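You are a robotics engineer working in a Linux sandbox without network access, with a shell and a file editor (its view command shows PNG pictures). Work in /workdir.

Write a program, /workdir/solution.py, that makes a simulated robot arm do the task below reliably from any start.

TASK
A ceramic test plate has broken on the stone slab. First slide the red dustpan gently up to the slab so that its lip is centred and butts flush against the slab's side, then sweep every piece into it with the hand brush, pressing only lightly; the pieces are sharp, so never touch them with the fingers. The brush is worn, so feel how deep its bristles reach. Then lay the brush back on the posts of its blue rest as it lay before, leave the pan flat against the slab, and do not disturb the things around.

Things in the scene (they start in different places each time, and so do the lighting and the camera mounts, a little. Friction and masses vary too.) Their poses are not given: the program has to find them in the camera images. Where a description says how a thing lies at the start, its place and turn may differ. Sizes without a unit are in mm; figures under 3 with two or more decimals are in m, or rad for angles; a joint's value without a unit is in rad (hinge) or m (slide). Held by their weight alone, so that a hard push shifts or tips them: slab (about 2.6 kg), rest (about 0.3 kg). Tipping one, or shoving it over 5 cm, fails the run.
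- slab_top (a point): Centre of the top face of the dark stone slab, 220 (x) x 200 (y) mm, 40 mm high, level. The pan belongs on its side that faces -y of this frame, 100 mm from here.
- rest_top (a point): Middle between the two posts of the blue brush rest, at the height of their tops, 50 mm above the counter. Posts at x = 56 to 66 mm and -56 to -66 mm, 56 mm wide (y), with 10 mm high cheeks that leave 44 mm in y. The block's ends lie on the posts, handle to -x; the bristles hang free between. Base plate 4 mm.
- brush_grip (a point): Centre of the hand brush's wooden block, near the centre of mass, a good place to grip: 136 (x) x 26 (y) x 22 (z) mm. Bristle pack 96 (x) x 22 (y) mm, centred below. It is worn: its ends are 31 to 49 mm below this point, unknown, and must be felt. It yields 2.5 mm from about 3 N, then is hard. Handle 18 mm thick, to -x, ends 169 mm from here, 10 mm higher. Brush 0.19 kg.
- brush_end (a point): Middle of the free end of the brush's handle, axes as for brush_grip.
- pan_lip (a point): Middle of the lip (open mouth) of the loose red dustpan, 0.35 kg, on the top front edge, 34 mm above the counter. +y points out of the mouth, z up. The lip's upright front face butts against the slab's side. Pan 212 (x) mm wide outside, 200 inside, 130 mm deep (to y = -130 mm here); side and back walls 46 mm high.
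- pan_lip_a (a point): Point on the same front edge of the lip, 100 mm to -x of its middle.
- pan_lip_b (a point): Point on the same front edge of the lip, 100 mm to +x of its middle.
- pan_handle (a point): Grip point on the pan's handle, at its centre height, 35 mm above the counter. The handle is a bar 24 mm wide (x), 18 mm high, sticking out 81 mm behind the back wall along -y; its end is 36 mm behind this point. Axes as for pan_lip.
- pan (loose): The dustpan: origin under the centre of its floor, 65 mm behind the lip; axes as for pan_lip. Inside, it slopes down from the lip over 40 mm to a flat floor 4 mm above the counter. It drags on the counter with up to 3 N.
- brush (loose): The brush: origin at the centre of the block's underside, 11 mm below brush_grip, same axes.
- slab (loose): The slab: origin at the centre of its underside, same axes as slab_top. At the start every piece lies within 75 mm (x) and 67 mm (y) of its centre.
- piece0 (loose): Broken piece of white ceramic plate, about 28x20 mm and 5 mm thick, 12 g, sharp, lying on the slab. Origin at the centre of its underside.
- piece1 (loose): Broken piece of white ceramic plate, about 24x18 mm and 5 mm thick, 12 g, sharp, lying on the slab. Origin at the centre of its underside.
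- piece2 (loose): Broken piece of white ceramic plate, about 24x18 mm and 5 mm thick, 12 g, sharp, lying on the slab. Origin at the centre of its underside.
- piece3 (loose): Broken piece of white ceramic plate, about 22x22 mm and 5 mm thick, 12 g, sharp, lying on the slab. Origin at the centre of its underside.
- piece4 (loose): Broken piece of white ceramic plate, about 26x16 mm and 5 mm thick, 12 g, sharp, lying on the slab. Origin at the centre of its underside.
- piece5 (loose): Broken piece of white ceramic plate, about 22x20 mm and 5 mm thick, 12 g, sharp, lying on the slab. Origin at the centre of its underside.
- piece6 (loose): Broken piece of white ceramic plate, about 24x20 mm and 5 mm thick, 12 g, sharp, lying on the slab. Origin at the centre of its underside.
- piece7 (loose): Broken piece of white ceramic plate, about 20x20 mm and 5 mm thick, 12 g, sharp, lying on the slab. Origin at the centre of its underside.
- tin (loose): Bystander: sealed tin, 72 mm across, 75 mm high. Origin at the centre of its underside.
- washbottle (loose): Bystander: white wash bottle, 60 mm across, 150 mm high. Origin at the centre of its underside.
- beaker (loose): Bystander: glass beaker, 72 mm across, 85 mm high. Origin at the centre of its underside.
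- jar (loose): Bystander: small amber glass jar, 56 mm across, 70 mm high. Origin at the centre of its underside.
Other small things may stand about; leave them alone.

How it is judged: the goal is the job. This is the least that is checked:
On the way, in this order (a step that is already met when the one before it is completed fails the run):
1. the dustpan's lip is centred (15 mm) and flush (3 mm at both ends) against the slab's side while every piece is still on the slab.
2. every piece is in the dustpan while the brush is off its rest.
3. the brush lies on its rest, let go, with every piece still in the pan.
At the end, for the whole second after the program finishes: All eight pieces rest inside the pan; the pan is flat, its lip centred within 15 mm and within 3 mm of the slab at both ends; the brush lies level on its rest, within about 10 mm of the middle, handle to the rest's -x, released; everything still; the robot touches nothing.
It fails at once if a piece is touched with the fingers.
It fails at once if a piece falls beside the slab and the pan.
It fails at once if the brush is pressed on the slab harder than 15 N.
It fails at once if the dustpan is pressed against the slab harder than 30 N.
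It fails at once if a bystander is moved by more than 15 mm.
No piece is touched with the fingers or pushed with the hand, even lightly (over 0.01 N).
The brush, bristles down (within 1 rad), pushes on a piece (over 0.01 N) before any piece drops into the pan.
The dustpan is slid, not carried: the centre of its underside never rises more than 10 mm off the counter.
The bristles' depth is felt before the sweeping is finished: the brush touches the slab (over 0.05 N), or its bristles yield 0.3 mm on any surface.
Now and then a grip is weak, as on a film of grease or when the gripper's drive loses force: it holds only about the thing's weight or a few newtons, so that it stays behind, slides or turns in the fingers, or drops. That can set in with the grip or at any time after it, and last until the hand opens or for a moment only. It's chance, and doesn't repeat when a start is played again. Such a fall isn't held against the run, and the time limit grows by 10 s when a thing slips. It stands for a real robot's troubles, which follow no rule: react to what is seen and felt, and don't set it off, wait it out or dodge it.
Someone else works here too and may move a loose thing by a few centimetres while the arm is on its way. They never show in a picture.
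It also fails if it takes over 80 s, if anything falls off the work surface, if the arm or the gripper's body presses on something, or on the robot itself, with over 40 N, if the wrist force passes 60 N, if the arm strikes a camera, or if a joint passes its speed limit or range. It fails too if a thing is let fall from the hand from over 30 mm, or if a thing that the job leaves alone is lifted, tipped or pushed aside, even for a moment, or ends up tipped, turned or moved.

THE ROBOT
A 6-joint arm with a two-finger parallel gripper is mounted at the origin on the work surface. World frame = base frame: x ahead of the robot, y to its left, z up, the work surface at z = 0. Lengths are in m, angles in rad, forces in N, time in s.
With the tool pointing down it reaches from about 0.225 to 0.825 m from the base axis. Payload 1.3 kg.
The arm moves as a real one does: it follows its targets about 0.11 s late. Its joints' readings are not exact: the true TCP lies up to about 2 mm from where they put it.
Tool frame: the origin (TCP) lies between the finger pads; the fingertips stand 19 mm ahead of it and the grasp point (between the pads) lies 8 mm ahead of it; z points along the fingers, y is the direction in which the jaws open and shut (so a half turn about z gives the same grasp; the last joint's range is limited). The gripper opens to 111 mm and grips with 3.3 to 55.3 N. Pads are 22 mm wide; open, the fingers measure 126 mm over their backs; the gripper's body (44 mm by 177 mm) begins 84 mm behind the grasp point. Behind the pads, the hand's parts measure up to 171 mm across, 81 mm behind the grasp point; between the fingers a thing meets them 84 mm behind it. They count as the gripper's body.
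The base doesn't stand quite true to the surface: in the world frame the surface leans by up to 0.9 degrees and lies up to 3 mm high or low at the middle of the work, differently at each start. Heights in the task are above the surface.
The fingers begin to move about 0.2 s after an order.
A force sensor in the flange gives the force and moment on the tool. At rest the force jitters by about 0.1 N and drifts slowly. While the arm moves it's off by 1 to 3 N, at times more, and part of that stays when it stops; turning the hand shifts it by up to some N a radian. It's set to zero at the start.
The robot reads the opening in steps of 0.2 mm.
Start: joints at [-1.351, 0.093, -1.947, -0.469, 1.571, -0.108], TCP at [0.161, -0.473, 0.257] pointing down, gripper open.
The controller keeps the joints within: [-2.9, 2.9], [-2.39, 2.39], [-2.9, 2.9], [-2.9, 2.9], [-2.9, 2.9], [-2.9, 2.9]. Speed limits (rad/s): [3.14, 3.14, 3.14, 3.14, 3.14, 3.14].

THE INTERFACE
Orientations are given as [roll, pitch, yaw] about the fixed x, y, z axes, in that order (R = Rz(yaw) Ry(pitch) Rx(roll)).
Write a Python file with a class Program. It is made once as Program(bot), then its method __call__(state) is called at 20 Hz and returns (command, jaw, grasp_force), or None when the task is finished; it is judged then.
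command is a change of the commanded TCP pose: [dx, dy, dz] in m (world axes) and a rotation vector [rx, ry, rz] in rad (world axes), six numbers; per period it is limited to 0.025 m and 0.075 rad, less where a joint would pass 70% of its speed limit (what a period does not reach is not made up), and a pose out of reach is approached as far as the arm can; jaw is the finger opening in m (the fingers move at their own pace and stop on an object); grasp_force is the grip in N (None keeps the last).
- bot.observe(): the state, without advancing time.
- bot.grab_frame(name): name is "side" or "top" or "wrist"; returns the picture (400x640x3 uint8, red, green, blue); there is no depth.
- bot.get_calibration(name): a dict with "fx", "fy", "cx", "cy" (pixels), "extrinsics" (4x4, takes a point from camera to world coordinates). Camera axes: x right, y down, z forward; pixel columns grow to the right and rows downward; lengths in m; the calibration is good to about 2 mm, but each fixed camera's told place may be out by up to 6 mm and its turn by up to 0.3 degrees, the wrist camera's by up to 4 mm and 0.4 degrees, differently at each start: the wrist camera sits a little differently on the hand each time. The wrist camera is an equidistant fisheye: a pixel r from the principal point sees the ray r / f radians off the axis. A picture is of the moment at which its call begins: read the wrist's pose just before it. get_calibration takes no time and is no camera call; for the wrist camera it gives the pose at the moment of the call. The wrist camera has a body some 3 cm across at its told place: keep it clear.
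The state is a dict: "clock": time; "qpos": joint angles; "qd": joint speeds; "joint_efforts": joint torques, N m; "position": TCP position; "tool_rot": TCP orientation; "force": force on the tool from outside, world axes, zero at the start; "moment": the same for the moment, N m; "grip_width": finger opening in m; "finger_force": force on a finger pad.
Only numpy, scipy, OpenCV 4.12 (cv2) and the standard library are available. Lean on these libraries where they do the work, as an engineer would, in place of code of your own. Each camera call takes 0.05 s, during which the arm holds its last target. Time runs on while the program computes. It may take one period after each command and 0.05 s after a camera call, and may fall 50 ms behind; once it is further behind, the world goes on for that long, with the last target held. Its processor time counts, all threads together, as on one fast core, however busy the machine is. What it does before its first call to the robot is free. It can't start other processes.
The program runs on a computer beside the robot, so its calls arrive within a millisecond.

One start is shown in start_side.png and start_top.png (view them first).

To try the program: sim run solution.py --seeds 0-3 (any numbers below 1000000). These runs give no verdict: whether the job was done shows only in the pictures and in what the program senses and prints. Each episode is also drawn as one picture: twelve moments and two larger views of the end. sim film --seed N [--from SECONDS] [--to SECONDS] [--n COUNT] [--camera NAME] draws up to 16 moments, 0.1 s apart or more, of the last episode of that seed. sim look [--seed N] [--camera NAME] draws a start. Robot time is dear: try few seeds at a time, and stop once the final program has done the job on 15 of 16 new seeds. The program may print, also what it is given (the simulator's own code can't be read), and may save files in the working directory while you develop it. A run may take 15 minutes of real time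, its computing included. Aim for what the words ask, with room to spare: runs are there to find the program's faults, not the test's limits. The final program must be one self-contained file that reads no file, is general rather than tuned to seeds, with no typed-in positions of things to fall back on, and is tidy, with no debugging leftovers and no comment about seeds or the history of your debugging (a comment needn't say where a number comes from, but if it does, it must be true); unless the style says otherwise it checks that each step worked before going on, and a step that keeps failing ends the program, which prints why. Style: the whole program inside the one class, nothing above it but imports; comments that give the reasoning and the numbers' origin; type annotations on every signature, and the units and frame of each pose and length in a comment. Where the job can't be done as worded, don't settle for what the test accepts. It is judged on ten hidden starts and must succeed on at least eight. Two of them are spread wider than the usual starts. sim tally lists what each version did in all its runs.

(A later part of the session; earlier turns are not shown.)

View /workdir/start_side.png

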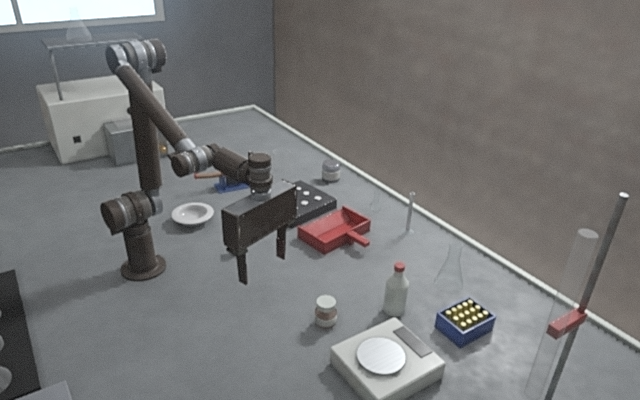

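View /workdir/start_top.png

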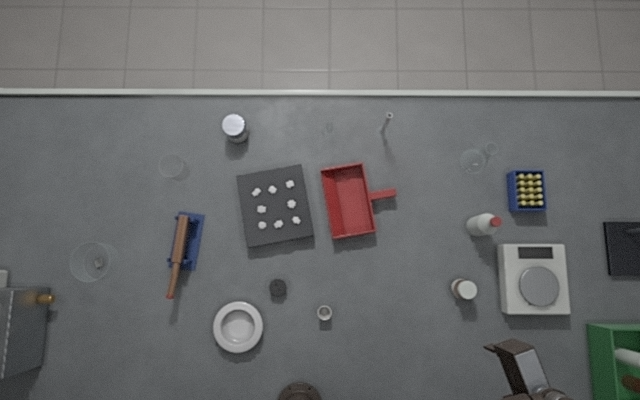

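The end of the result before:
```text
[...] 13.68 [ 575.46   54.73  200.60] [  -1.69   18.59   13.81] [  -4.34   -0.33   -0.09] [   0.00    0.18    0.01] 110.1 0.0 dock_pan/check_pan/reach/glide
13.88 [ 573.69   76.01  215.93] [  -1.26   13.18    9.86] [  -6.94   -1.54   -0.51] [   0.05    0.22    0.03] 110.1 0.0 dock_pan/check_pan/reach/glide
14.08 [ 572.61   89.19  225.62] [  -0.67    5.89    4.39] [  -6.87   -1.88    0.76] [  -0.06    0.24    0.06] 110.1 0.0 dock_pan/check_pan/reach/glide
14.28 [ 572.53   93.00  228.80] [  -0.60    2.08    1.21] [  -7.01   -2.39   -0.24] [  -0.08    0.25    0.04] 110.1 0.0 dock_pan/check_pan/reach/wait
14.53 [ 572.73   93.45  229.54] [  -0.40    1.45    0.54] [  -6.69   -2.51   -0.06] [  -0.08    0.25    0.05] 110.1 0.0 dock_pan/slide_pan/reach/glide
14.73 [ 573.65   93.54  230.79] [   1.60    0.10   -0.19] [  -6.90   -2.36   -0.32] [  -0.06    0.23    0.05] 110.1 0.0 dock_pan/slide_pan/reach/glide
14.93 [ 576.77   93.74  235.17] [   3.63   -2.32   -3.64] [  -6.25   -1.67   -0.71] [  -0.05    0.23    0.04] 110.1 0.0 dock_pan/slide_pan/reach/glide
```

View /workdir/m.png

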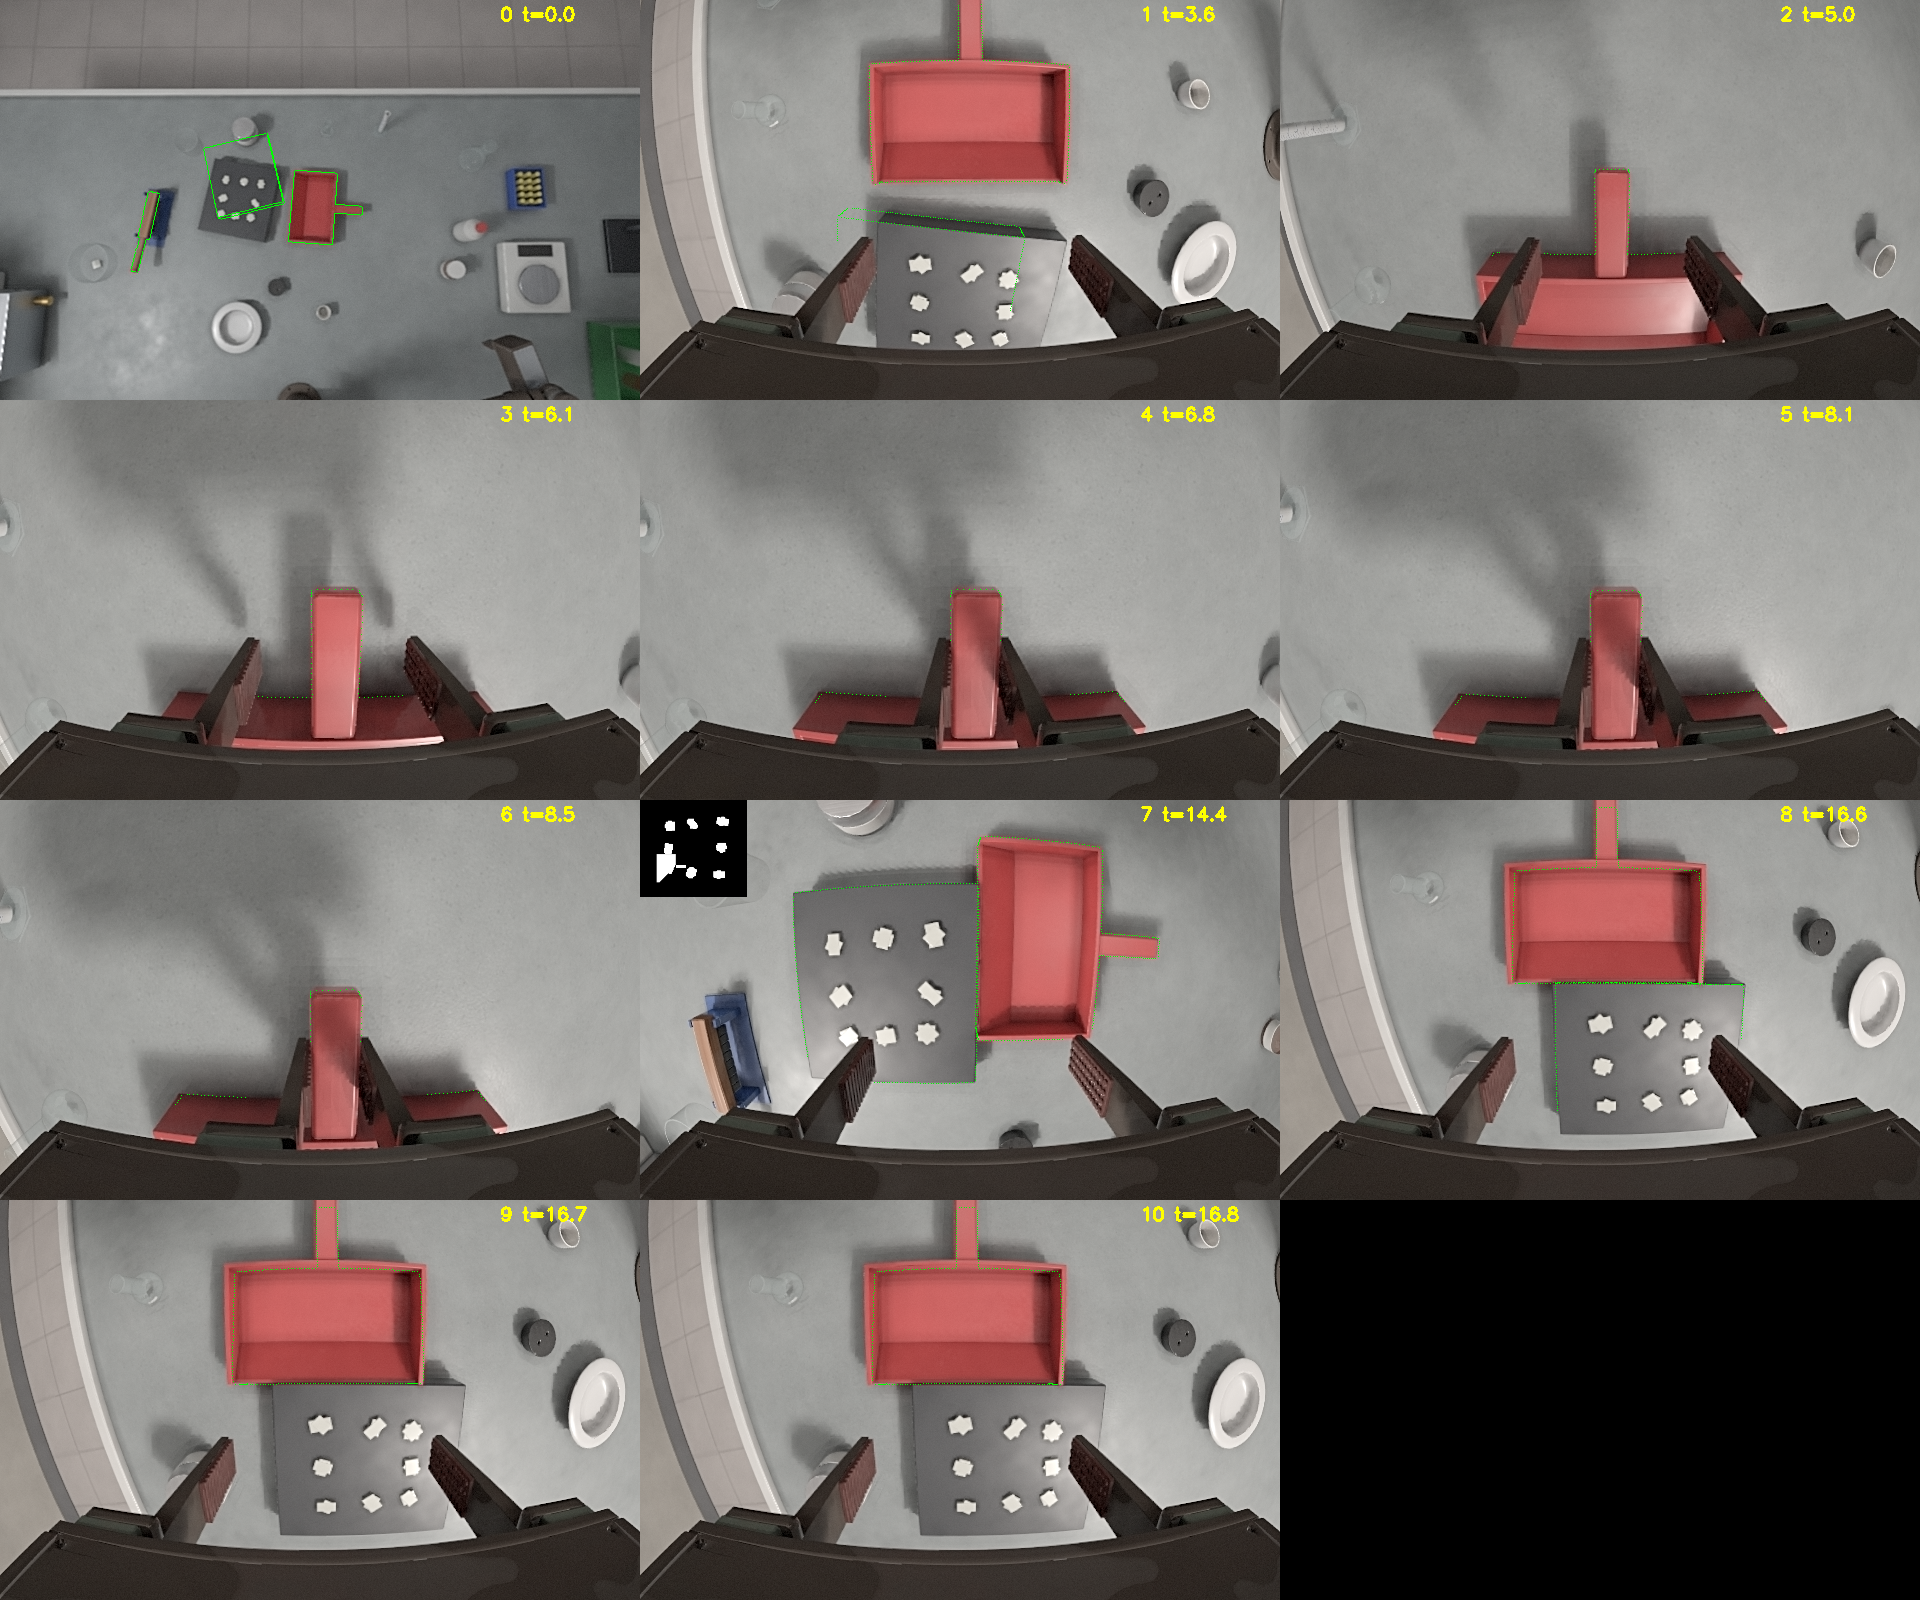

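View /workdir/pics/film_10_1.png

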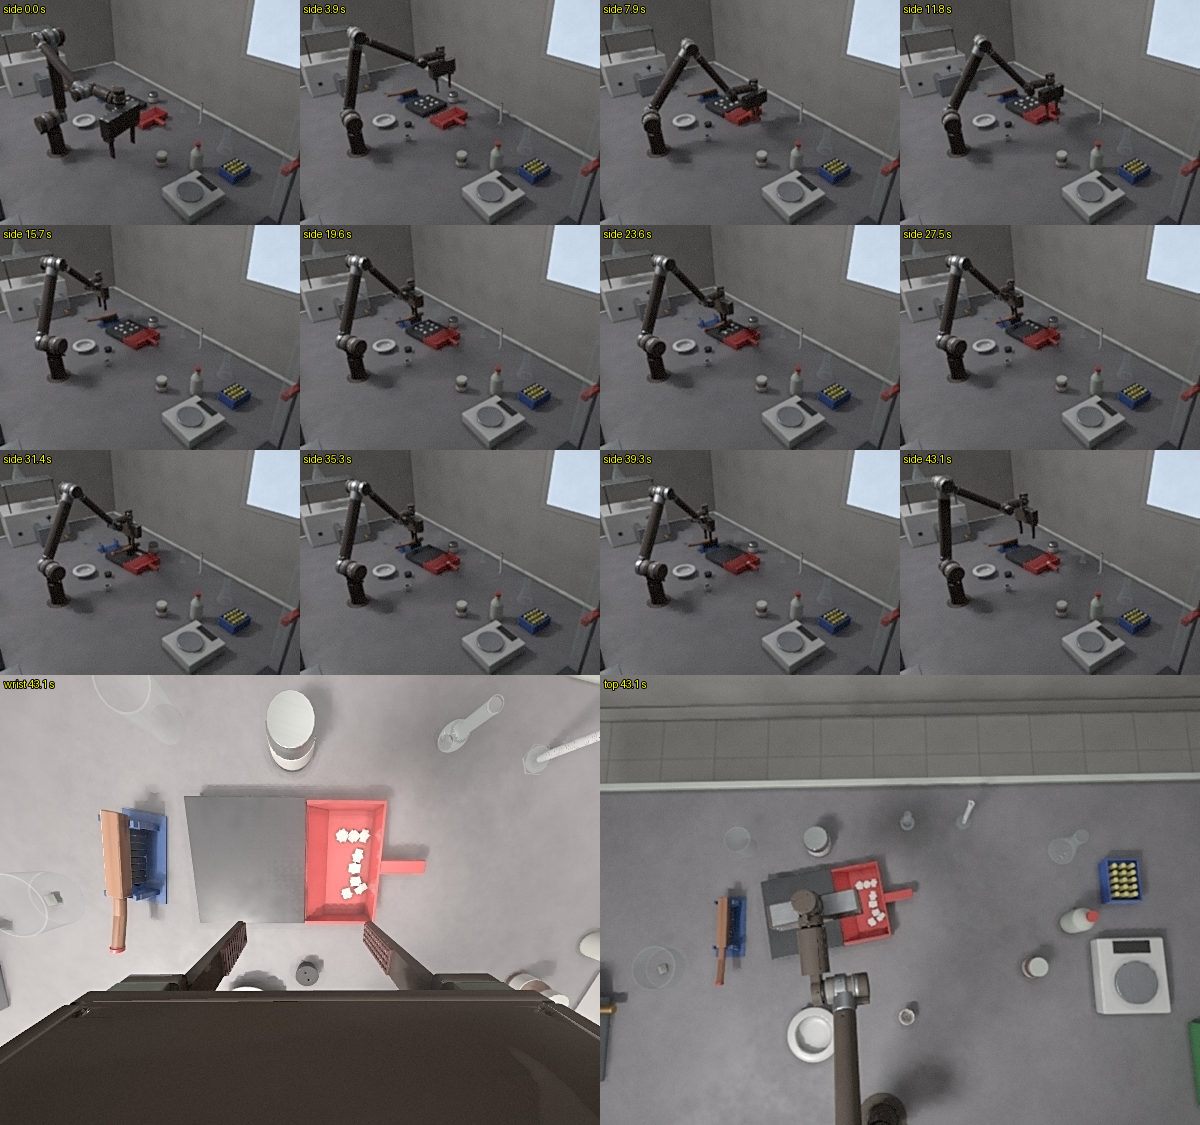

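```bash
cd /workdir; python3 show.py 49715 7 8 9 10 11 12 13 14 15 16 17 18 ; python3 tr.py 49715 8.4 12 2;  python3 tr.py 49715 16.5 26.2 2; python3 tr.py 49715 36 39.5 2
```

View /workdir/m.png

```text
7 14.1 slab [542.  214.7  40.1] [1.35, 1.14, 10.07] 0.94
7 14.1 pan [558.  115.1  31.6] [1.35, 1.14, 9.9] 0.96
8 15.7 brush [512.3 424.3  61. ] [0.0, 0.0, 0.48] 0.97
8 15.7 rest [518.1 422.1  49.9] [0.0, 0.0, 0.75] 0.91
8 15.7 brush [512.3 424.3  60.9] [0.0, 0.0, 0.49] 0.97
9 16.9 brush [512.8 424.2  60.9] [0.0, 0.0, 0.38] 0.93
10 17.6 brush [513.1 424.9  60.9] [0.0, 0.0, 0.74] 0.93
11 18.4 brush [511.7 424.2  98.9] [-0.0, -2.32, 1.04] 0.96
12 19.5 brush [508.4 298.6 107.7] [0.58, -3.91, 10.58] 0.96
12 19.5 slab [542.4 214.9  41.8] [1.38, 0.66, 10.44] 1.0
12 19.5 pan [559.3 111.1  33.2] [1.38, 0.66, 10.18] 0.43
12 19.5 pan [564.1  83.3  33.2] [1.38, 0.66, 10.47] 0.59
13 26.0 brush [540.5  95.7 105.2] [0.11, -2.3, 11.1] 0.88
14 27.4 brush [507.8 296.3 105.9] [0.02, -3.74, 10.82] 0.96
14 27.4 slab [542.5 215.   41.6] [1.31, 0.69, 10.41] 1.0
14 27.4 pan [564.5  82.5  32.4] [1.31, 0.7, 10.35] 0.59
14 27.4 pan [564.5  82.5  32.4] [1.31, 0.7, 10.35] 0.59
15 33.5 brush [592.4 105.8 103. ] [0.5, -3.12, 10.76] 0.87
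16 34.9 brush [507.1 297.7 107. ] [0.31, -3.81, 10.87] 0.96
16 34.9 slab [542.5 214.9  41.6] [1.29, 0.64, 10.41] 1.0
16 34.9 pan [564.4  82.4  32.4] [1.29, 0.64, 10.47] 0.59
16 34.9 pan [559.6 110.4  32.4] [1.29, 0.65, 10.09] 0.43
17 36.3 brush [519.1 418.6 101.2] [0.05, -2.87, 1.12] 0.96
17 36.3 rest [518.7 422.3  49.9] [0.0, 0.0, 0.6] 0.94
18 40.2 brush [519.8 421.4  60.7] [0.16, -0.3, 0.68] 0.96
18 40.2 rest [518.4 422.1  49.4] [0.0, 0.0, 0.78] 0.87
8.43 [ 595.10  -66.61   40.84] [  -4.42    5.82    0.62] [   0.69   -2.45    8.13] [  -0.33    0.16   -0.00] 24.0 15.0 dock_pan/slide_pan/reach/wait
8.53 [ 593.99  -64.71   40.83] [  -3.31    3.92    0.63] [   0.28   -1.97    8.26] [  -0.27    0.18   -0.01] 24.0 15.0 dock_pan/slide_pan/reach/wait
8.63 [ 593.86  -64.50   40.88] [  -3.18    3.71    0.57] [   0.67   -2.11    8.05] [  -0.28    0.11   -0.01] 24.0 15.0 dock_pan/slide_pan/reach/wait
8.73 [ 593.79  -64.44   40.85] [  -3.18    4.05    0.61] [   0.82   -2.19    7.93] [  -0.28    0.11   -0.01] 24.0 15.0 dock_pan/slide_pan/feel
8.88 [ 593.79  -64.44   40.86] [  -3.31    4.83    0.60] [   0.78   -2.30    8.04] [  -0.28    0.08   -0.00] 24.0 15.0 dock_pan/slide_pan/feel
8.98 [ 593.61  -64.04   40.80] [  -3.27    5.22    0.66] [   0.01   -2.33    8.80] [  -0.31    0.24    0.00] 24.0 15.0 dock_pan/slide_pan/feel
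9.08 [ 593.37  -63.34   40.84] [  -3.17    5.31    0.63] [   0.27   -2.70    8.27] [  -0.32    0.23   -0.01] 24.0 15.0 dock_pan/slide_pan/feel
9.18 [ 593.16  -62.55   40.84] [  -3.10    5.30    0.63] [   0.31   -2.69    8.50] [  -0.33    0.24    0.02] 24.0 15.0 dock_pan/slide_pan/feel
9.28 [ 592.98  -61.84   40.84] [  -3.06    5.38    0.63] [   0.13   -2.35    8.42] [  -0.35    0.25    0.01] 24.0 15.0 dock_pan/slide_pan/feel
9.38 [ 592.84  -61.06   40.86] [  -3.06    5.40    0.61] [  -0.42   -2.64    8.43] [  -0.37    0.26    0.02] 24.0 15.0 dock_pan/slide_pan/feel
9.48 [ 592.67  -60.29   40.82] [  -3.02    5.42    0.66] [  -0.00   -2.53    8.43] [  -0.35    0.26    0.02] 24.0 15.0 dock_pan/slide_pan/feel
9.58 [ 592.52  -59.52   40.83] [  -3.01    5.43    0.65] [  -0.19   -2.41    8.66] [  -0.36    0.27    0.01] 24.0 15.0 dock_pan/slide_pan/feel
9.68 [ 592.38  -58.75   40.84] [  -3.00    5.45    0.63] [   0.07   -2.61    8.54] [  -0.37    0.27    0.02] 24.0 15.0 dock_pan/slide_pan/feel
9.78 [ 592.24  -57.96   40.82] [  -3.01    5.44    0.66] [  -0.09   -2.74    8.70] [  -0.35    0.27    0.02] 24.0 15.0 dock_pan/slide_pan/feel
9.88 [ 592.13  -57.24   40.85] [  -3.03    5.52    0.63] [   0.10   -2.86    8.18] [  -0.40    0.20    0.03] 24.0 15.0 dock_pan/slide_pan/feel
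9.98 [ 592.14  -57.11   40.89] [  -3.18    6.17    0.60] [   0.77   -3.34    7.46] [  -0.52    0.09    0.06] 24.0 15.0 dock_pan/slide_pan/feel
10.08 [ 592.12  -57.03   40.89] [  -3.30    6.88    0.60] [   1.72   -4.24    7.06] [  -0.63   -0.05    0.08] 24.0 15.0 dock_pan/slide_pan/feel
10.18 [ 592.06  -56.91   40.92] [  -3.37    7.55    0.57] [   1.90   -4.47    7.00] [  -0.72   -0.09    0.10] 24.0 15.0 dock_pan/slide_pan/feel
10.28 [ 591.87  -56.77   40.89] [  -3.33    8.19    0.60] [   2.25   -5.20    6.53] [  -0.78   -0.12    0.10] 24.0 15.0 dock_pan/slide_pan/feel
10.38 [ 591.69  -56.66   40.90] [  -3.28    8.87    0.60] [   2.22   -5.58    6.65] [  -0.86   -0.09    0.10] 24.0 15.0 dock_pan/slide_pan/feel
10.48 [ 591.48  -56.57   40.91] [  -3.22    9.57    0.59] [   2.12   -5.85    6.93] [  -0.92   -0.07    0.11] 24.0 15.0 dock_pan/slide_pan/feel
10.58 [ 591.23  -56.41   40.91] [  -2.81    8.55    0.58] [   1.88   -6.09    6.89] [  -0.97   -0.02    0.10] 24.0 15.0 dock_pan/slide_pan/wait
10.68 [ 591.19  -56.41   40.92] [  -2.77    8.54    0.58] [   1.45   -6.06    7.09] [  -0.95    0.04    0.08] 24.0 15.0 dock_pan/slide_pan/wait
10.78 [ 591.21  -56.38   40.91] [  -2.79    8.51    0.59] [   1.62   -5.72    6.94] [  -0.96    0.05    0.08] 24.0 15.0 dock_pan/slide_pan/set_jaw/wait
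10.88 [ 591.20  -56.38   40.91] [  -2.78    8.52    0.58] [   1.83   -6.09    7.16] [  -0.94    0.02    0.10] 24.0 15.0 dock_pan/slide_pan/set_jaw/wait
10.98 [ 591.20  -56.39   40.91] [  -2.78    8.53    0.58] [   1.65   -5.98    7.09] [  -0.96    0.04    0.10] 24.0 15.0 dock_pan/slide_pan/set_jaw/wait
11.08 [ 586.96  -46.27   36.00] [   1.46   -1.60    5.49] [  -2.70   -0.21   -0.67] [   0.02    0.15   -0.02] 33.9 0.0 dock_pan/slide_pan/set_jaw/wait
11.18 [ 588.12  -40.65   37.11] [   0.30   -7.21    4.39] [  -1.07    0.31    0.50] [   0.01    0.06    0.00] 49.1 0.0 dock_pan/slide_pan/set_jaw/wait
11.28 [ 588.05  -44.48   37.72] [   0.37   -3.38    3.78] [  -0.25   -0.09    0.45] [   0.01   -0.00    0.00] 64.4 0.0 dock_pan/slide_pan/set_jaw/wait
11.38 [ 587.88  -47.42   38.78] [   0.54   -0.44    2.71] [  -0.28   -0.08    0.47] [   0.00   -0.01   -0.01] 69.3 0.0 dock_pan/slide_pan/set_jaw/wait
11.48 [ 588.14  -46.82   39.70] [   0.28   -1.05    7.88] [  -0.26   -0.26    0.04] [   0.01   -0.01    0.00] 69.9 0.0 dock_pan/check_pan/rise/glide
11.58 [ 587.29  -44.97   42.29] [   1.13   -2.89   19.80] [  -0.58   -0.09   -0.69] [   0.01   -0.00   -0.01] 69.9 0.0 dock_pan/check_pan/rise/glide
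11.68 [ 585.54  -45.67   52.39] [   2.88   -2.19   27.02] [  -1.38   -0.97   -0.76] [   0.01    0.03   -0.01] 70.1 0.0 dock_pan/check_pan/rise/glide
11.78 [ 585.21  -46.18   68.18] [   3.21   -1.68   25.74] [  -0.03   -0.09   -0.34] [   0.00    0.02   -0.02] 70.1 0.0 dock_pan/check_pan/rise/glide
11.88 [ 586.06  -46.32   84.85] [   2.36   -1.55   15.15] [  -0.99    0.38    1.24] [   0.03   -0.01   -0.01] 70.1 0.0 dock_pan/check_pan/rise/glide
11.98 [ 586.83  -46.49   95.74] [   0.95    0.03    5.35] [  -0.21   -0.98    0.71] [   0.00    0.00   -0.01] 70.1 0.0 dock_pan/check_pan/reach/glide
16.53 [ 518.61  420.89   93.53] [  -6.32    3.39  -20.13] [   1.82    4.68    0.05] [  -0.09   -0.07    0.08] 74.9 0.0 take_brush/close_in/reach/glide
16.63 [ 515.05  423.65   79.95] [  -2.76    0.62   -8.09] [   1.90    5.57   -0.27] [   0.03   -0.02    0.11] 74.9 0.0 take_brush/close_in/reach/wait
16.73 [ 512.73  424.54   73.42] [  -0.45   -0.27   -1.56] [   1.39    6.12   -0.25] [   0.07    0.04    0.07] 74.9 0.0 take_brush/close_in/reach/wait
16.83 [ 514.64  422.36   73.29] [  -2.36    1.92   -1.44] [   1.83    5.53   -0.11] [   0.03   -0.01    0.10] 74.9 0.0 take_brush/close_in/reach/wait
16.93 [ 512.78  424.06   72.71] [  -0.49    0.21   -0.85] [   1.88    5.39    0.40] [   0.04    0.00    0.11] 74.9 0.0 take_brush/set_jaw/wait
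17.08 [ 512.45  423.73   72.32] [  -0.16    0.55   -0.47] [   1.69    5.14    0.22] [   0.03   -0.01    0.10] 74.9 0.0 take_brush/set_jaw/wait
17.18 [ 512.36  423.49   72.16] [  -0.07    0.78   -0.30] [   1.51    5.77    0.35] [   0.05    0.00    0.10] 74.9 0.0 take_brush/set_jaw/wait
17.28 [ 512.30  423.41   72.05] [  -0.01    0.86   -0.19] [   1.95    5.42    0.44] [   0.02   -0.01    0.10] 65.2 0.0 take_brush/set_jaw/wait
17.38 [ 512.25  423.37   72.00] [   0.04    0.90   -0.15] [   1.67    5.76    0.17] [   0.04   -0.00    0.09] 50.1 0.0 take_brush/set_jaw/wait
17.48 [ 512.34  423.21   72.00] [  -0.05    1.06   -0.14] [   1.78    5.61    0.31] [   0.04   -0.01    0.08] 34.1 0.0 take_brush/set_jaw/wait
17.58 [ 512.78  422.46   71.95] [  -0.49    1.81    1.17] [   1.89    5.68    0.14] [   0.06   -0.04    0.11] 25.9 45.0 take_brush/reach/glide
17.73 [ 512.79  422.48   71.97] [  -0.50    1.80    9.61] [   1.58    5.62    0.35] [   0.03    0.00    0.12] 25.9 45.0 take_brush/reach/glide
17.83 [ 511.69  421.19   72.09] [   0.60    3.08   22.27] [   2.34    6.97    0.68] [   0.21   -0.30    0.12] 25.9 45.0 take_brush/reach/glide
17.93 [ 508.41  417.31   76.30] [   3.88    6.96   30.83] [   1.32    5.90   -3.64] [  -0.01    0.07    0.09] 25.9 45.0 take_brush/reach/glide
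18.03 [ 510.08  419.61   93.01] [   2.21    4.67   22.58] [   1.86    6.17   -1.80] [   0.05   -0.02    0.10] 25.9 45.0 take_brush/reach/glide
18.13 [ 512.07  422.47  109.31] [   0.22    1.81    7.55] [   1.86    5.99   -0.69] [   0.05   -0.03    0.09] 25.9 45.0 take_brush/reach/wait
18.23 [ 511.87  423.39  115.28] [   0.42    0.89    1.58] [   1.46    5.40   -0.88] [   0.06   -0.01    0.08] 25.9 45.0 take_brush/reach/wait
18.33 [ 511.74  422.29  115.08] [   0.55    1.99    1.77] [   1.92    5.13   -1.98] [   0.02   -0.01    0.09] 25.9 45.0 take_brush/reach/wait
18.43 [ 511.96  422.16  115.31] [   0.28    0.48    1.56] [   1.46    5.34   -1.55] [   0.06   -0.02    0.10] 25.9 45.0 sweep/reach/glide
18.58 [ 512.08  422.15  116.04] [  -0.22  -11.23    0.91] [   1.08    5.78   -2.36] [   0.08    0.05    0.10] 25.9 45.0 sweep/reach/glide
18.68 [ 513.91  417.09  119.95] [  -2.68  -26.10   -2.86] [   1.85    6.27   -0.69] [   0.15   -0.00    0.09] 25.9 45.0 sweep/reach/glide
18.78 [ 513.81  400.35  120.09] [  -3.36  -33.86   -2.82] [   0.33    7.19   -0.90] [   0.11   -0.00    0.09] 25.9 45.0 sweep/reach/glide
18.88 [ 513.46  377.60  120.04] [  -3.82  -36.52   -2.59] [   1.35    5.81   -0.62] [   0.06    0.00    0.09] 25.9 45.0 sweep/reach/glide
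18.98 [ 513.34  352.26  120.63] [  -4.42  -33.85   -3.02] [   0.65    6.71   -1.52] [   0.03   -0.01    0.10] 25.9 45.0 sweep/reach/glide
19.08 [ 513.31  327.20  120.91] [  -4.91  -25.08   -3.18] [   1.67    5.35   -1.95] [   0.02    0.00    0.09] 25.9 45.0 sweep/reach/glide
19.18 [ 514.67  304.33  121.14] [  -6.46   -8.44   -3.36] [  -0.02    5.44   -1.82] [   0.00    0.04    0.12] 25.9 45.0 sweep/reach/glide
19.28 [ 516.65  288.96  121.28] [  -8.45    6.93   -3.51] [   2.94    3.59   -1.92] [  -0.23   -0.10    0.10] 25.9 45.0 sweep/reach/wait
19.38 [ 512.48  292.05  120.29] [  -4.27    3.84   -2.52] [   1.78    5.77   -1.62] [   0.04    0.02    0.10] 25.9 45.0 sweep/reach/wait
19.48 [ 509.49  295.23  119.27] [  -1.29    0.66   -1.50] [   1.31    5.31   -1.77] [   0.02   -0.00    0.11] 25.9 45.0 sweep/reach/wait
19.63 [ 509.56  293.51  118.77] [  -1.67   -1.88   -0.71] [   1.06    5.93   -1.52] [   0.04   -0.00    0.09] 25.9 45.0 sweep/stroke/glide
19.73 [ 507.96  293.40  117.99] [  -0.64   -9.66    0.61] [   1.35    6.00   -1.73] [   0.04   -0.02    0.11] 25.9 45.0 sweep/stroke/glide
19.83 [ 506.01  289.13  118.02] [   1.01   -9.65    0.88] [   1.44    6.64   -1.72] [   0.11    0.04    0.11] 25.9 45.0 sweep/stroke/glide
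19.93 [ 507.96  279.04  118.68] [  -1.01    0.56   -4.78] [   0.82    5.79   -1.65] [   0.02    0.02    0.11] 25.9 45.0 sweep/stroke/reach/glide
20.03 [ 510.04  273.87  117.95] [  -3.16    5.84   -9.05] [   0.92    5.78   -1.92] [   0.02    0.03    0.11] 25.9 45.0 sweep/stroke/reach/glide
20.13 [ 510.06  276.30  116.53] [  -3.18    3.41   -7.63] [   1.16    6.72   -0.55] [   0.08   -0.06    0.10] 25.9 45.0 sweep/stroke/reach/wait
20.23 [ 508.40  275.91  112.59] [  -1.52    3.80   -3.69] [   1.62    5.31   -2.03] [  -0.19   -0.06    0.09] 25.9 45.0 sweep/stroke/reach/wait
20.33 [ 506.68  280.44  111.65] [   0.19   -0.73   -2.75] [   1.31    6.64   -1.65] [   0.08    0.01    0.11] 25.9 45.0 sweep/stroke/reach/wait
20.43 [ 507.14  278.72  110.31] [  -0.27    0.99   -2.41] [   1.83    6.52   -2.30] [   0.02    0.00    0.11] 25.9 45.0 sweep/stroke/feel
20.53 [ 507.82  277.61  109.24] [  -0.94    2.10   -2.34] [   1.52    6.24   -1.11] [   0.04    0.00    0.11] 25.9 45.0 sweep/stroke/feel
20.63 [ 507.15  279.22  107.93] [  -0.27    0.49   -2.03] [   1.29    5.61   -1.28] [   0.04   -0.01    0.09] 25.9 45.0 sweep/stroke/feel
20.73 [ 506.54  279.57  106.36] [   0.34    0.14   -1.46] [   1.15    5.88   -1.11] [   0.03    0.00    0.09] 25.9 45.0 sweep/stroke/feel
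20.83 [ 506.84  279.05  105.32] [   0.04    0.65   -1.42] [   1.24    5.56   -1.25] [   0.03   -0.01    0.10] 25.9 45.0 sweep/stroke/feel
20.93 [ 506.99  278.62  104.26] [  -0.11    1.08   -1.36] [   1.33    5.95   -1.61] [   0.06    0.01    0.09] 25.9 45.0 sweep/stroke/feel
21.03 [ 506.94  278.73  103.26] [  -0.06    0.98   -1.36] [   1.26    6.23   -1.53] [   0.04    0.00    0.09] 25.9 45.0 sweep/stroke/feel
21.13 [ 506.89  278.84  102.24] [  -0.01    0.87   -1.34] [   1.27    6.17   -1.50] [   0.04    0.01    0.09] 25.9 45.0 sweep/stroke/feel
21.23 [ 506.93  278.84  101.27] [  -0.05    0.87   -1.37] [   1.24    6.16   -1.63] [   0.04    0.01    0.11] 25.9 45.0 sweep/stroke/feel
21.33 [ 507.04  278.61  100.25] [  -0.17    1.10   -1.35] [   1.37    6.38   -1.33] [   0.05   -0.02    0.12] 25.9 45.0 sweep/stroke/feel
21.43 [ 507.28  278.19   99.28] [  -0.40    1.52   -1.38] [   1.25    6.19   -1.17] [   0.04   -0.01    0.10] 25.9 45.0 sweep/stroke/feel
21.53 [ 507.41  277.94   98.26] [  -0.53    1.77   -1.36] [   1.04    6.35   -1.10] [   0.05   -0.01    0.11] 25.9 45.0 sweep/stroke/feel
21.63 [ 507.61  277.89   97.50] [  -0.74    1.82   -1.60] [   1.39    6.00   -0.51] [   0.05   -0.01    0.11] 25.9 45.0 sweep/stroke/feel
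21.73 [ 508.28  278.17   97.45] [  -1.40    1.54   -2.55] [   0.91    5.79    1.58] [   0.01    0.10    0.10] 25.9 45.0 sweep/stroke/feel
21.83 [ 508.61  278.32   97.03] [  -1.73    1.39   -1.03] [   1.30    6.35    2.48] [   0.04    0.04    0.10] 25.9 45.0 sweep/stroke/wait
21.93 [ 508.63  278.32   97.09] [  -1.75    1.38   -1.08] [   0.87    6.27    2.22] [   0.00    0.09    0.09] 25.9 45.0 sweep/stroke/wait
22.03 [ 508.61  278.34   97.09] [  -1.46   -0.10   -1.03] [   0.84    6.30    2.05] [   0.01    0.08    0.10] 25.9 45.0 sweep/stroke
22.13 [ 508.52  277.91   96.87] [  -0.74   -3.11   -0.79] [   1.67    7.15    2.20] [   0.18   -0.05    0.10] 25.9 45.0 sweep/stroke
22.23 [ 508.46  275.46   95.90] [   0.32   -6.08    0.27] [   1.83    7.22    2.87] [   0.21   -0.04    0.10] 25.9 45.0 sweep/stroke
22.33 [ 508.95  271.27   94.91] [   0.91   -7.79    1.63] [   0.87    8.11    4.63] [   0.35   -0.00    0.12] 25.9 45.0 sweep/stroke
22.43 [ 510.42  265.83   94.89] [   0.53   -8.24    2.46] [   1.29    7.49    6.41] [   0.32   -0.05    0.11] 25.9 45.0 sweep/stroke
22.53 [ 511.41  259.48   94.88] [   0.63   -7.80    3.17] [   1.20    7.76    5.42] [   0.32   -0.11    0.12] 25.9 45.0 sweep/stroke
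22.63 [ 512.18  252.93   94.90] [   0.95   -7.14    3.58] [   1.19    6.88    4.55] [   0.26   -0.17    0.09] 25.9 45.0 sweep/stroke
22.73 [ 512.63  246.15   95.00] [   1.59   -6.26    3.39] [   1.45    6.20    2.91] [   0.23   -0.17    0.12] 25.9 45.0 sweep/stroke
22.83 [ 513.63  240.24   95.81] [   1.67   -6.25    2.49] [   1.44    7.15    2.91] [   0.23   -0.13    0.12] 25.9 45.0 sweep/stroke
22.93 [ 514.72  234.29   96.37] [   1.67   -6.20    1.84] [   1.64    7.37    2.76] [   0.22   -0.12    0.11] 25.9 45.0 sweep/stroke
23.03 [ 515.87  228.45   96.80] [   1.60   -6.25    1.32] [   1.18    7.20    1.89] [   0.21   -0.10    0.12] 25.9 45.0 sweep/stroke
23.13 [ 517.06  222.58   97.10] [   1.50   -6.29    0.85] [   0.93    6.79    1.26] [   0.21   -0.08    0.11] 25.9 45.0 sweep/stroke
23.23 [ 518.28  216.78   97.28] [   1.36   -6.38    0.59] [   1.55    6.78    1.87] [   0.19   -0.08    0.12] 25.9 45.0 sweep/stroke
23.33 [ 519.43  210.91   97.32] [   1.30   -6.41    0.50] [   0.60    7.06    1.95] [   0.20   -0.07    0.12] 25.9 45.0 sweep/stroke
23.43 [ 520.53  205.05   97.32] [   1.29   -6.45    0.37] [   1.32    7.36    1.41] [   0.22   -0.07    0.12] 25.9 45.0 sweep/stroke
23.53 [ 521.70  199.16   97.31] [   1.21   -6.46    0.15] [   1.34    6.78    1.04] [   0.18   -0.06    0.13] 25.9 45.0 sweep/stroke
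23.63 [ 522.87  193.38   97.28] [   1.13   -6.58    0.01] [   0.79    6.59    1.29] [   0.21   -0.05    0.12] 25.9 45.0 sweep/stroke
23.73 [ 524.04  187.55   97.25] [   1.04   -6.65   -0.16] [   0.73    6.84    1.24] [   0.21   -0.03    0.11] 25.9 45.0 sweep/stroke
23.83 [ 525.23  181.74   97.22] [   0.94   -6.74   -0.21] [   1.54    6.63    1.84] [   0.21   -0.04    0.11] 25.9 45.0 sweep/stroke
23.93 [ 526.32  175.81   97.09] [   0.93   -6.71   -0.23] [   1.39    6.98    1.62] [   0.23   -0.02    0.11] 25.9 45.0 sweep/stroke
24.03 [ 527.44  169.91   97.00] [   0.90   -6.70   -0.21] [   1.66    7.18    1.76] [   0.22   -0.03    0.11] 25.9 45.0 sweep/stroke
24.13 [ 528.51  164.00   96.86] [   0.92   -6.69   -0.12] [   0.70    7.27    2.39] [   0.22   -0.03    0.11] 25.9 45.0 sweep/stroke
24.23 [ 529.59  158.12   96.78] [   0.92   -6.71   -0.03] [   1.03    7.21    2.08] [   0.22   -0.04    0.12] 25.9 45.0 sweep/stroke
24.33 [ 530.68  152.19   96.76] [   0.92   -6.68   -0.05] [   1.43    6.27    2.08] [   0.23   -0.03    0.11] 25.9 45.0 sweep/stroke
24.43 [ 531.77  146.26   96.73] [   0.92   -6.65   -0.11] [   1.05    6.76    1.92] [   0.23   -0.04    0.11] 25.9 45.0 sweep/stroke
24.53 [ 532.84  140.38   96.64] [   0.93   -6.67   -0.13] [   1.46    7.27    1.66] [   0.24   -0.01    0.12] 25.9 45.0 sweep/stroke
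24.63 [ 533.87  134.50   96.48] [   0.99   -6.68   -0.10] [   1.05    7.22    1.60] [   0.24   -0.01    0.11] 25.9 45.0 sweep/stroke
24.73 [ 534.99  128.60   96.43] [   0.95   -6.69   -0.07] [   1.71    7.46    2.05] [   0.23    0.00    0.11] 25.9 45.0 sweep/stroke
24.83 [ 536.08  122.61   96.32] [   0.96   -6.60   -0.12] [   1.22    7.24    1.90] [   0.22    0.01    0.11] 25.9 45.0 sweep/stroke
24.93 [ 537.16  116.72   96.21] [   0.96   -6.60   -0.15] [   1.53    7.25    2.04] [   0.22    0.03    0.12] 25.9 45.0 sweep/stroke
25.03 [ 538.28  110.82   96.13] [   0.93   -6.61   -0.22] [   1.57    6.95    2.13] [   0.24    0.03    0.10] 25.9 45.0 sweep/stroke
25.13 [ 539.36  104.95   96.04] [   0.93   -6.63   -0.28] [   1.68    7.52    2.54] [   0.24    0.04    0.11] 25.9 45.0 sweep/stroke
25.23 [ 540.49   98.99   96.04] [   0.35   -3.62   -0.36] [   1.10    7.36    2.26] [   0.22   -0.04    0.11] 25.9 45.0 sweep/stroke/wait
25.33 [ 539.46   90.63   93.83] [   1.37    4.74    1.86] [   0.51    6.26   -2.50] [   0.03    0.08    0.09] 25.9 45.0 sweep/stroke/wait
25.43 [ 540.96   84.54   94.48] [  -0.13   10.83    5.87] [   1.72    3.74   -1.00] [  -0.25   -0.06    0.10] 25.9 45.0 sweep/stroke/reach/glide
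25.53 [ 539.60   91.49   95.14] [   1.24    3.88   13.88] [   2.08    6.42   -2.84] [   0.17   -0.04    0.10] 25.9 45.0 sweep/stroke/reach/glide
25.63 [ 537.37   92.63  100.79] [   3.46    2.74   12.89] [   0.84    5.80   -2.51] [   0.02    0.07    0.10] 25.9 45.0 sweep/stroke/reach/glide
25.73 [ 539.87   94.10  109.91] [   0.96    1.27    3.77] [   1.89    5.41   -1.10] [   0.04   -0.03    0.10] 25.9 45.0 sweep/stroke/reach/wait
25.83 [ 540.76   92.05  112.79] [   0.08    3.32    0.89] [   1.40    5.93   -1.18] [  -0.02   -0.01    0.12] 25.9 45.0 sweep/stroke/reach/wait
25.93 [ 540.37   92.60  112.53] [   0.46    2.77    1.15] [   1.15    6.54   -1.66] [   0.05    0.01    0.11] 25.9 45.0 sweep/stroke/reach/wait
26.08 [ 540.98   93.47  113.07] [  -0.99    7.01    0.66] [   1.57    5.93   -1.65] [   0.04   -0.01    0.10] 25.9 45.0 sweep/reach/glide
26.18 [ 541.07   93.68  113.22] [  -3.40   20.74    0.66] [   1.38    6.00   -1.90] [   0.04    0.00    0.10] 25.9 45.0 sweep/reach/glide
36.01 [ 519.53  413.61  119.03] [  -1.60    5.99   -2.09] [   1.24    5.74   -1.68] [   0.10   -0.02    0.08] 25.9 45.0 return_brush/reach/wait
36.11 [ 519.48  416.16  118.19] [  -1.56    3.44   -1.25] [   1.37    5.23   -1.77] [   0.06    0.01    0.08] 25.9 45.0 return_brush/reach/wait
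36.21 [ 519.44  416.26  117.50] [  -1.52    3.34   -0.56] [   1.72    5.05   -1.76] [   0.02   -0.00    0.08] 25.9 45.0 return_brush/reach/wait
36.36 [ 519.04  416.94  117.17] [  -1.01    2.70   -5.38] [   1.47    5.21   -1.25] [   0.04   -0.00    0.08] 25.9 45.0 return_brush/reach/glide
36.46 [ 519.06  417.44  114.93] [  -0.80    2.28  -13.75] [   1.24    4.69   -0.48] [   0.02    0.03    0.10] 25.9 45.0 return_brush/reach/glide
36.56 [ 521.20  419.15  108.68] [  -2.75    0.64  -16.30] [   1.92    5.90   -1.28] [   0.04   -0.06    0.09] 25.9 45.0 return_brush/reach/glide
36.66 [ 521.00  419.08   98.52] [  -2.52    0.71   -7.58] [   1.40    5.46   -1.16] [   0.06   -0.03    0.09] 25.9 45.0 return_brush/reach/wait
36.76 [ 519.35  418.00   91.30] [  -0.87    1.80   -0.36] [   1.38    5.16   -2.35] [   0.02    0.02    0.10] 25.9 45.0 return_brush/reach/wait
36.86 [ 520.02  418.59   91.93] [  -1.54    1.20   -0.99] [   1.50    5.22   -1.26] [   0.05   -0.01    0.08] 25.9 45.0 return_brush/reach/wait
36.96 [ 519.59  418.22   91.24] [  -1.12    1.57   -1.76] [   1.54    5.43   -1.02] [   0.03   -0.01    0.10] 25.9 45.0 return_brush/reach/glide
37.06 [ 519.57  418.24   91.01] [  -1.09    1.55   -9.15] [   1.03    5.04   -0.78] [   0.01    0.01    0.09] 25.9 45.0 return_brush/reach/glide
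37.16 [ 519.95  418.47   86.58] [  -1.47    1.33   -9.64] [   1.67    5.72   -0.77] [   0.06   -0.04    0.09] 25.9 45.0 return_brush/reach/glide
37.26 [ 518.37  417.43   77.99] [   0.11    2.36   -1.05] [   0.88    5.76   -2.08] [   0.02    0.01    0.10] 25.9 45.0 return_brush/reach/wait
37.36 [ 518.68  417.57   76.38] [  -0.20    2.23    0.56] [   1.65    5.77   -1.30] [   0.03   -0.01    0.08] 25.9 45.0 return_brush/reach/wait
37.46 [ 518.97  417.82   76.75] [  -0.49    1.97    0.19] [   2.00    5.71   -1.17] [   0.05    0.00    0.10] 25.9 45.0 return_brush/reach/wait
37.56 [ 519.01  417.80   76.79] [  -0.53    2.00   -0.85] [   1.67    5.70   -1.31] [   0.04   -0.01    0.09] 25.9 45.0 return_brush/feel
37.66 [ 519.12  417.91   76.58] [  -0.64    1.88   -1.64] [   1.52    5.51   -1.51] [   0.04   -0.01    0.10] 25.9 45.0 return_brush/feel
37.76 [ 519.21  417.95   75.52] [  -0.74    1.85   -1.58] [   1.98    5.31   -1.74] [   0.04    0.01    0.10] 25.9 45.0 return_brush/feel
37.86 [ 519.41  418.12   74.75] [  -0.94    1.68   -1.81] [   1.65    5.56   -1.37] [   0.03   -0.01    0.09] 25.9 45.0 return_brush/feel
37.96 [ 519.26  417.98   73.53] [  -0.78    1.82   -1.59] [   1.46    5.71   -1.19] [   0.04   -0.02    0.10] 25.9 45.0 return_brush/feel
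38.06 [ 519.05  417.84   72.22] [  -0.57    1.96   -1.28] [   1.57    5.69   -1.68] [   0.03   -0.01    0.09] 25.9 45.0 return_brush/feel
38.16 [ 519.39  418.12   71.90] [  -0.91    1.68   -1.96] [   1.48    5.49   -0.17] [  -0.01    0.06    0.11] 25.9 45.0 return_brush/feel
38.26 [ 519.75  418.52   71.82] [  -1.27    1.27   -1.28] [   1.69    5.15    1.49] [  -0.05    0.23    0.11] 25.9 45.0 return_brush/feel
38.36 [ 520.01  418.66   71.80] [  -1.53    1.13   -1.26] [   1.65    5.00    2.68] [  -0.04    0.20    0.09] 25.9 20.0 return_brush/set_jaw/wait
38.46 [ 519.99  418.67   71.80] [  -1.52    1.12   -1.26] [   1.75    5.11    2.23] [  -0.04    0.17    0.10] 25.9 20.0 return_brush/set_jaw/wait
38.56 [ 519.75  418.21   71.25] [  -1.28    1.58   -0.71] [   2.24    5.74    0.44] [   0.03   -0.01    0.10] 29.3 0.0 return_brush/set_jaw/wait
38.66 [ 519.21  418.03   70.76] [  -0.74    1.76   -0.22] [   1.74    5.61    0.68] [   0.04   -0.02    0.09] 43.2 0.0 return_brush/set_jaw/wait
38.76 [ 519.22  417.88   70.60] [  -0.75    1.91   -0.06] [   1.93    5.38    0.88] [   0.03   -0.00    0.10] 58.8 0.0 return_brush/set_jaw/wait
38.86 [ 519.11  417.95   70.69] [  -0.64    1.84   -0.15] [   1.71    5.51    0.58] [   0.04   -0.01    0.09] 68.5 0.0 return_brush/set_jaw/wait
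38.96 [ 518.97  417.75   70.44] [  -0.49    2.04    1.48] [   2.04    5.47    0.34] [   0.04   -0.01    0.09] 69.9 0.0 return_brush/glide
39.06 [ 518.69  417.60   70.25] [  -0.22    2.20   10.66] [   1.70    5.74    0.33] [   0.04   -0.02    0.10] 69.9 0.0 return_brush/glide
39.16 [ 516.06  415.80   68.64] [   2.42    3.99   25.22] [   1.31    5.88   -0.75] [   0.04   -0.00    0.12] 70.1 0.0 return_brush/glide
39.26 [ 514.66  414.84   77.30] [   3.82    4.95   28.19] [   0.59    5.85   -0.16] [   0.03    0.02    0.11] 70.1 0.0 return_brush/glide
39.36 [ 517.16  416.56   94.49] [   1.32    3.23   16.05] [   1.17    6.13    0.31] [   0.05   -0.01    0.10] 70.1 0.0 return_brush/glide
39.46 [ 518.64  417.66  106.47] [  -3.16    2.25    8.50] [   1.78    6.62    0.88] [   0.06   -0.02    0.11] 70.1 0.0 return_brush/reach/glide
```

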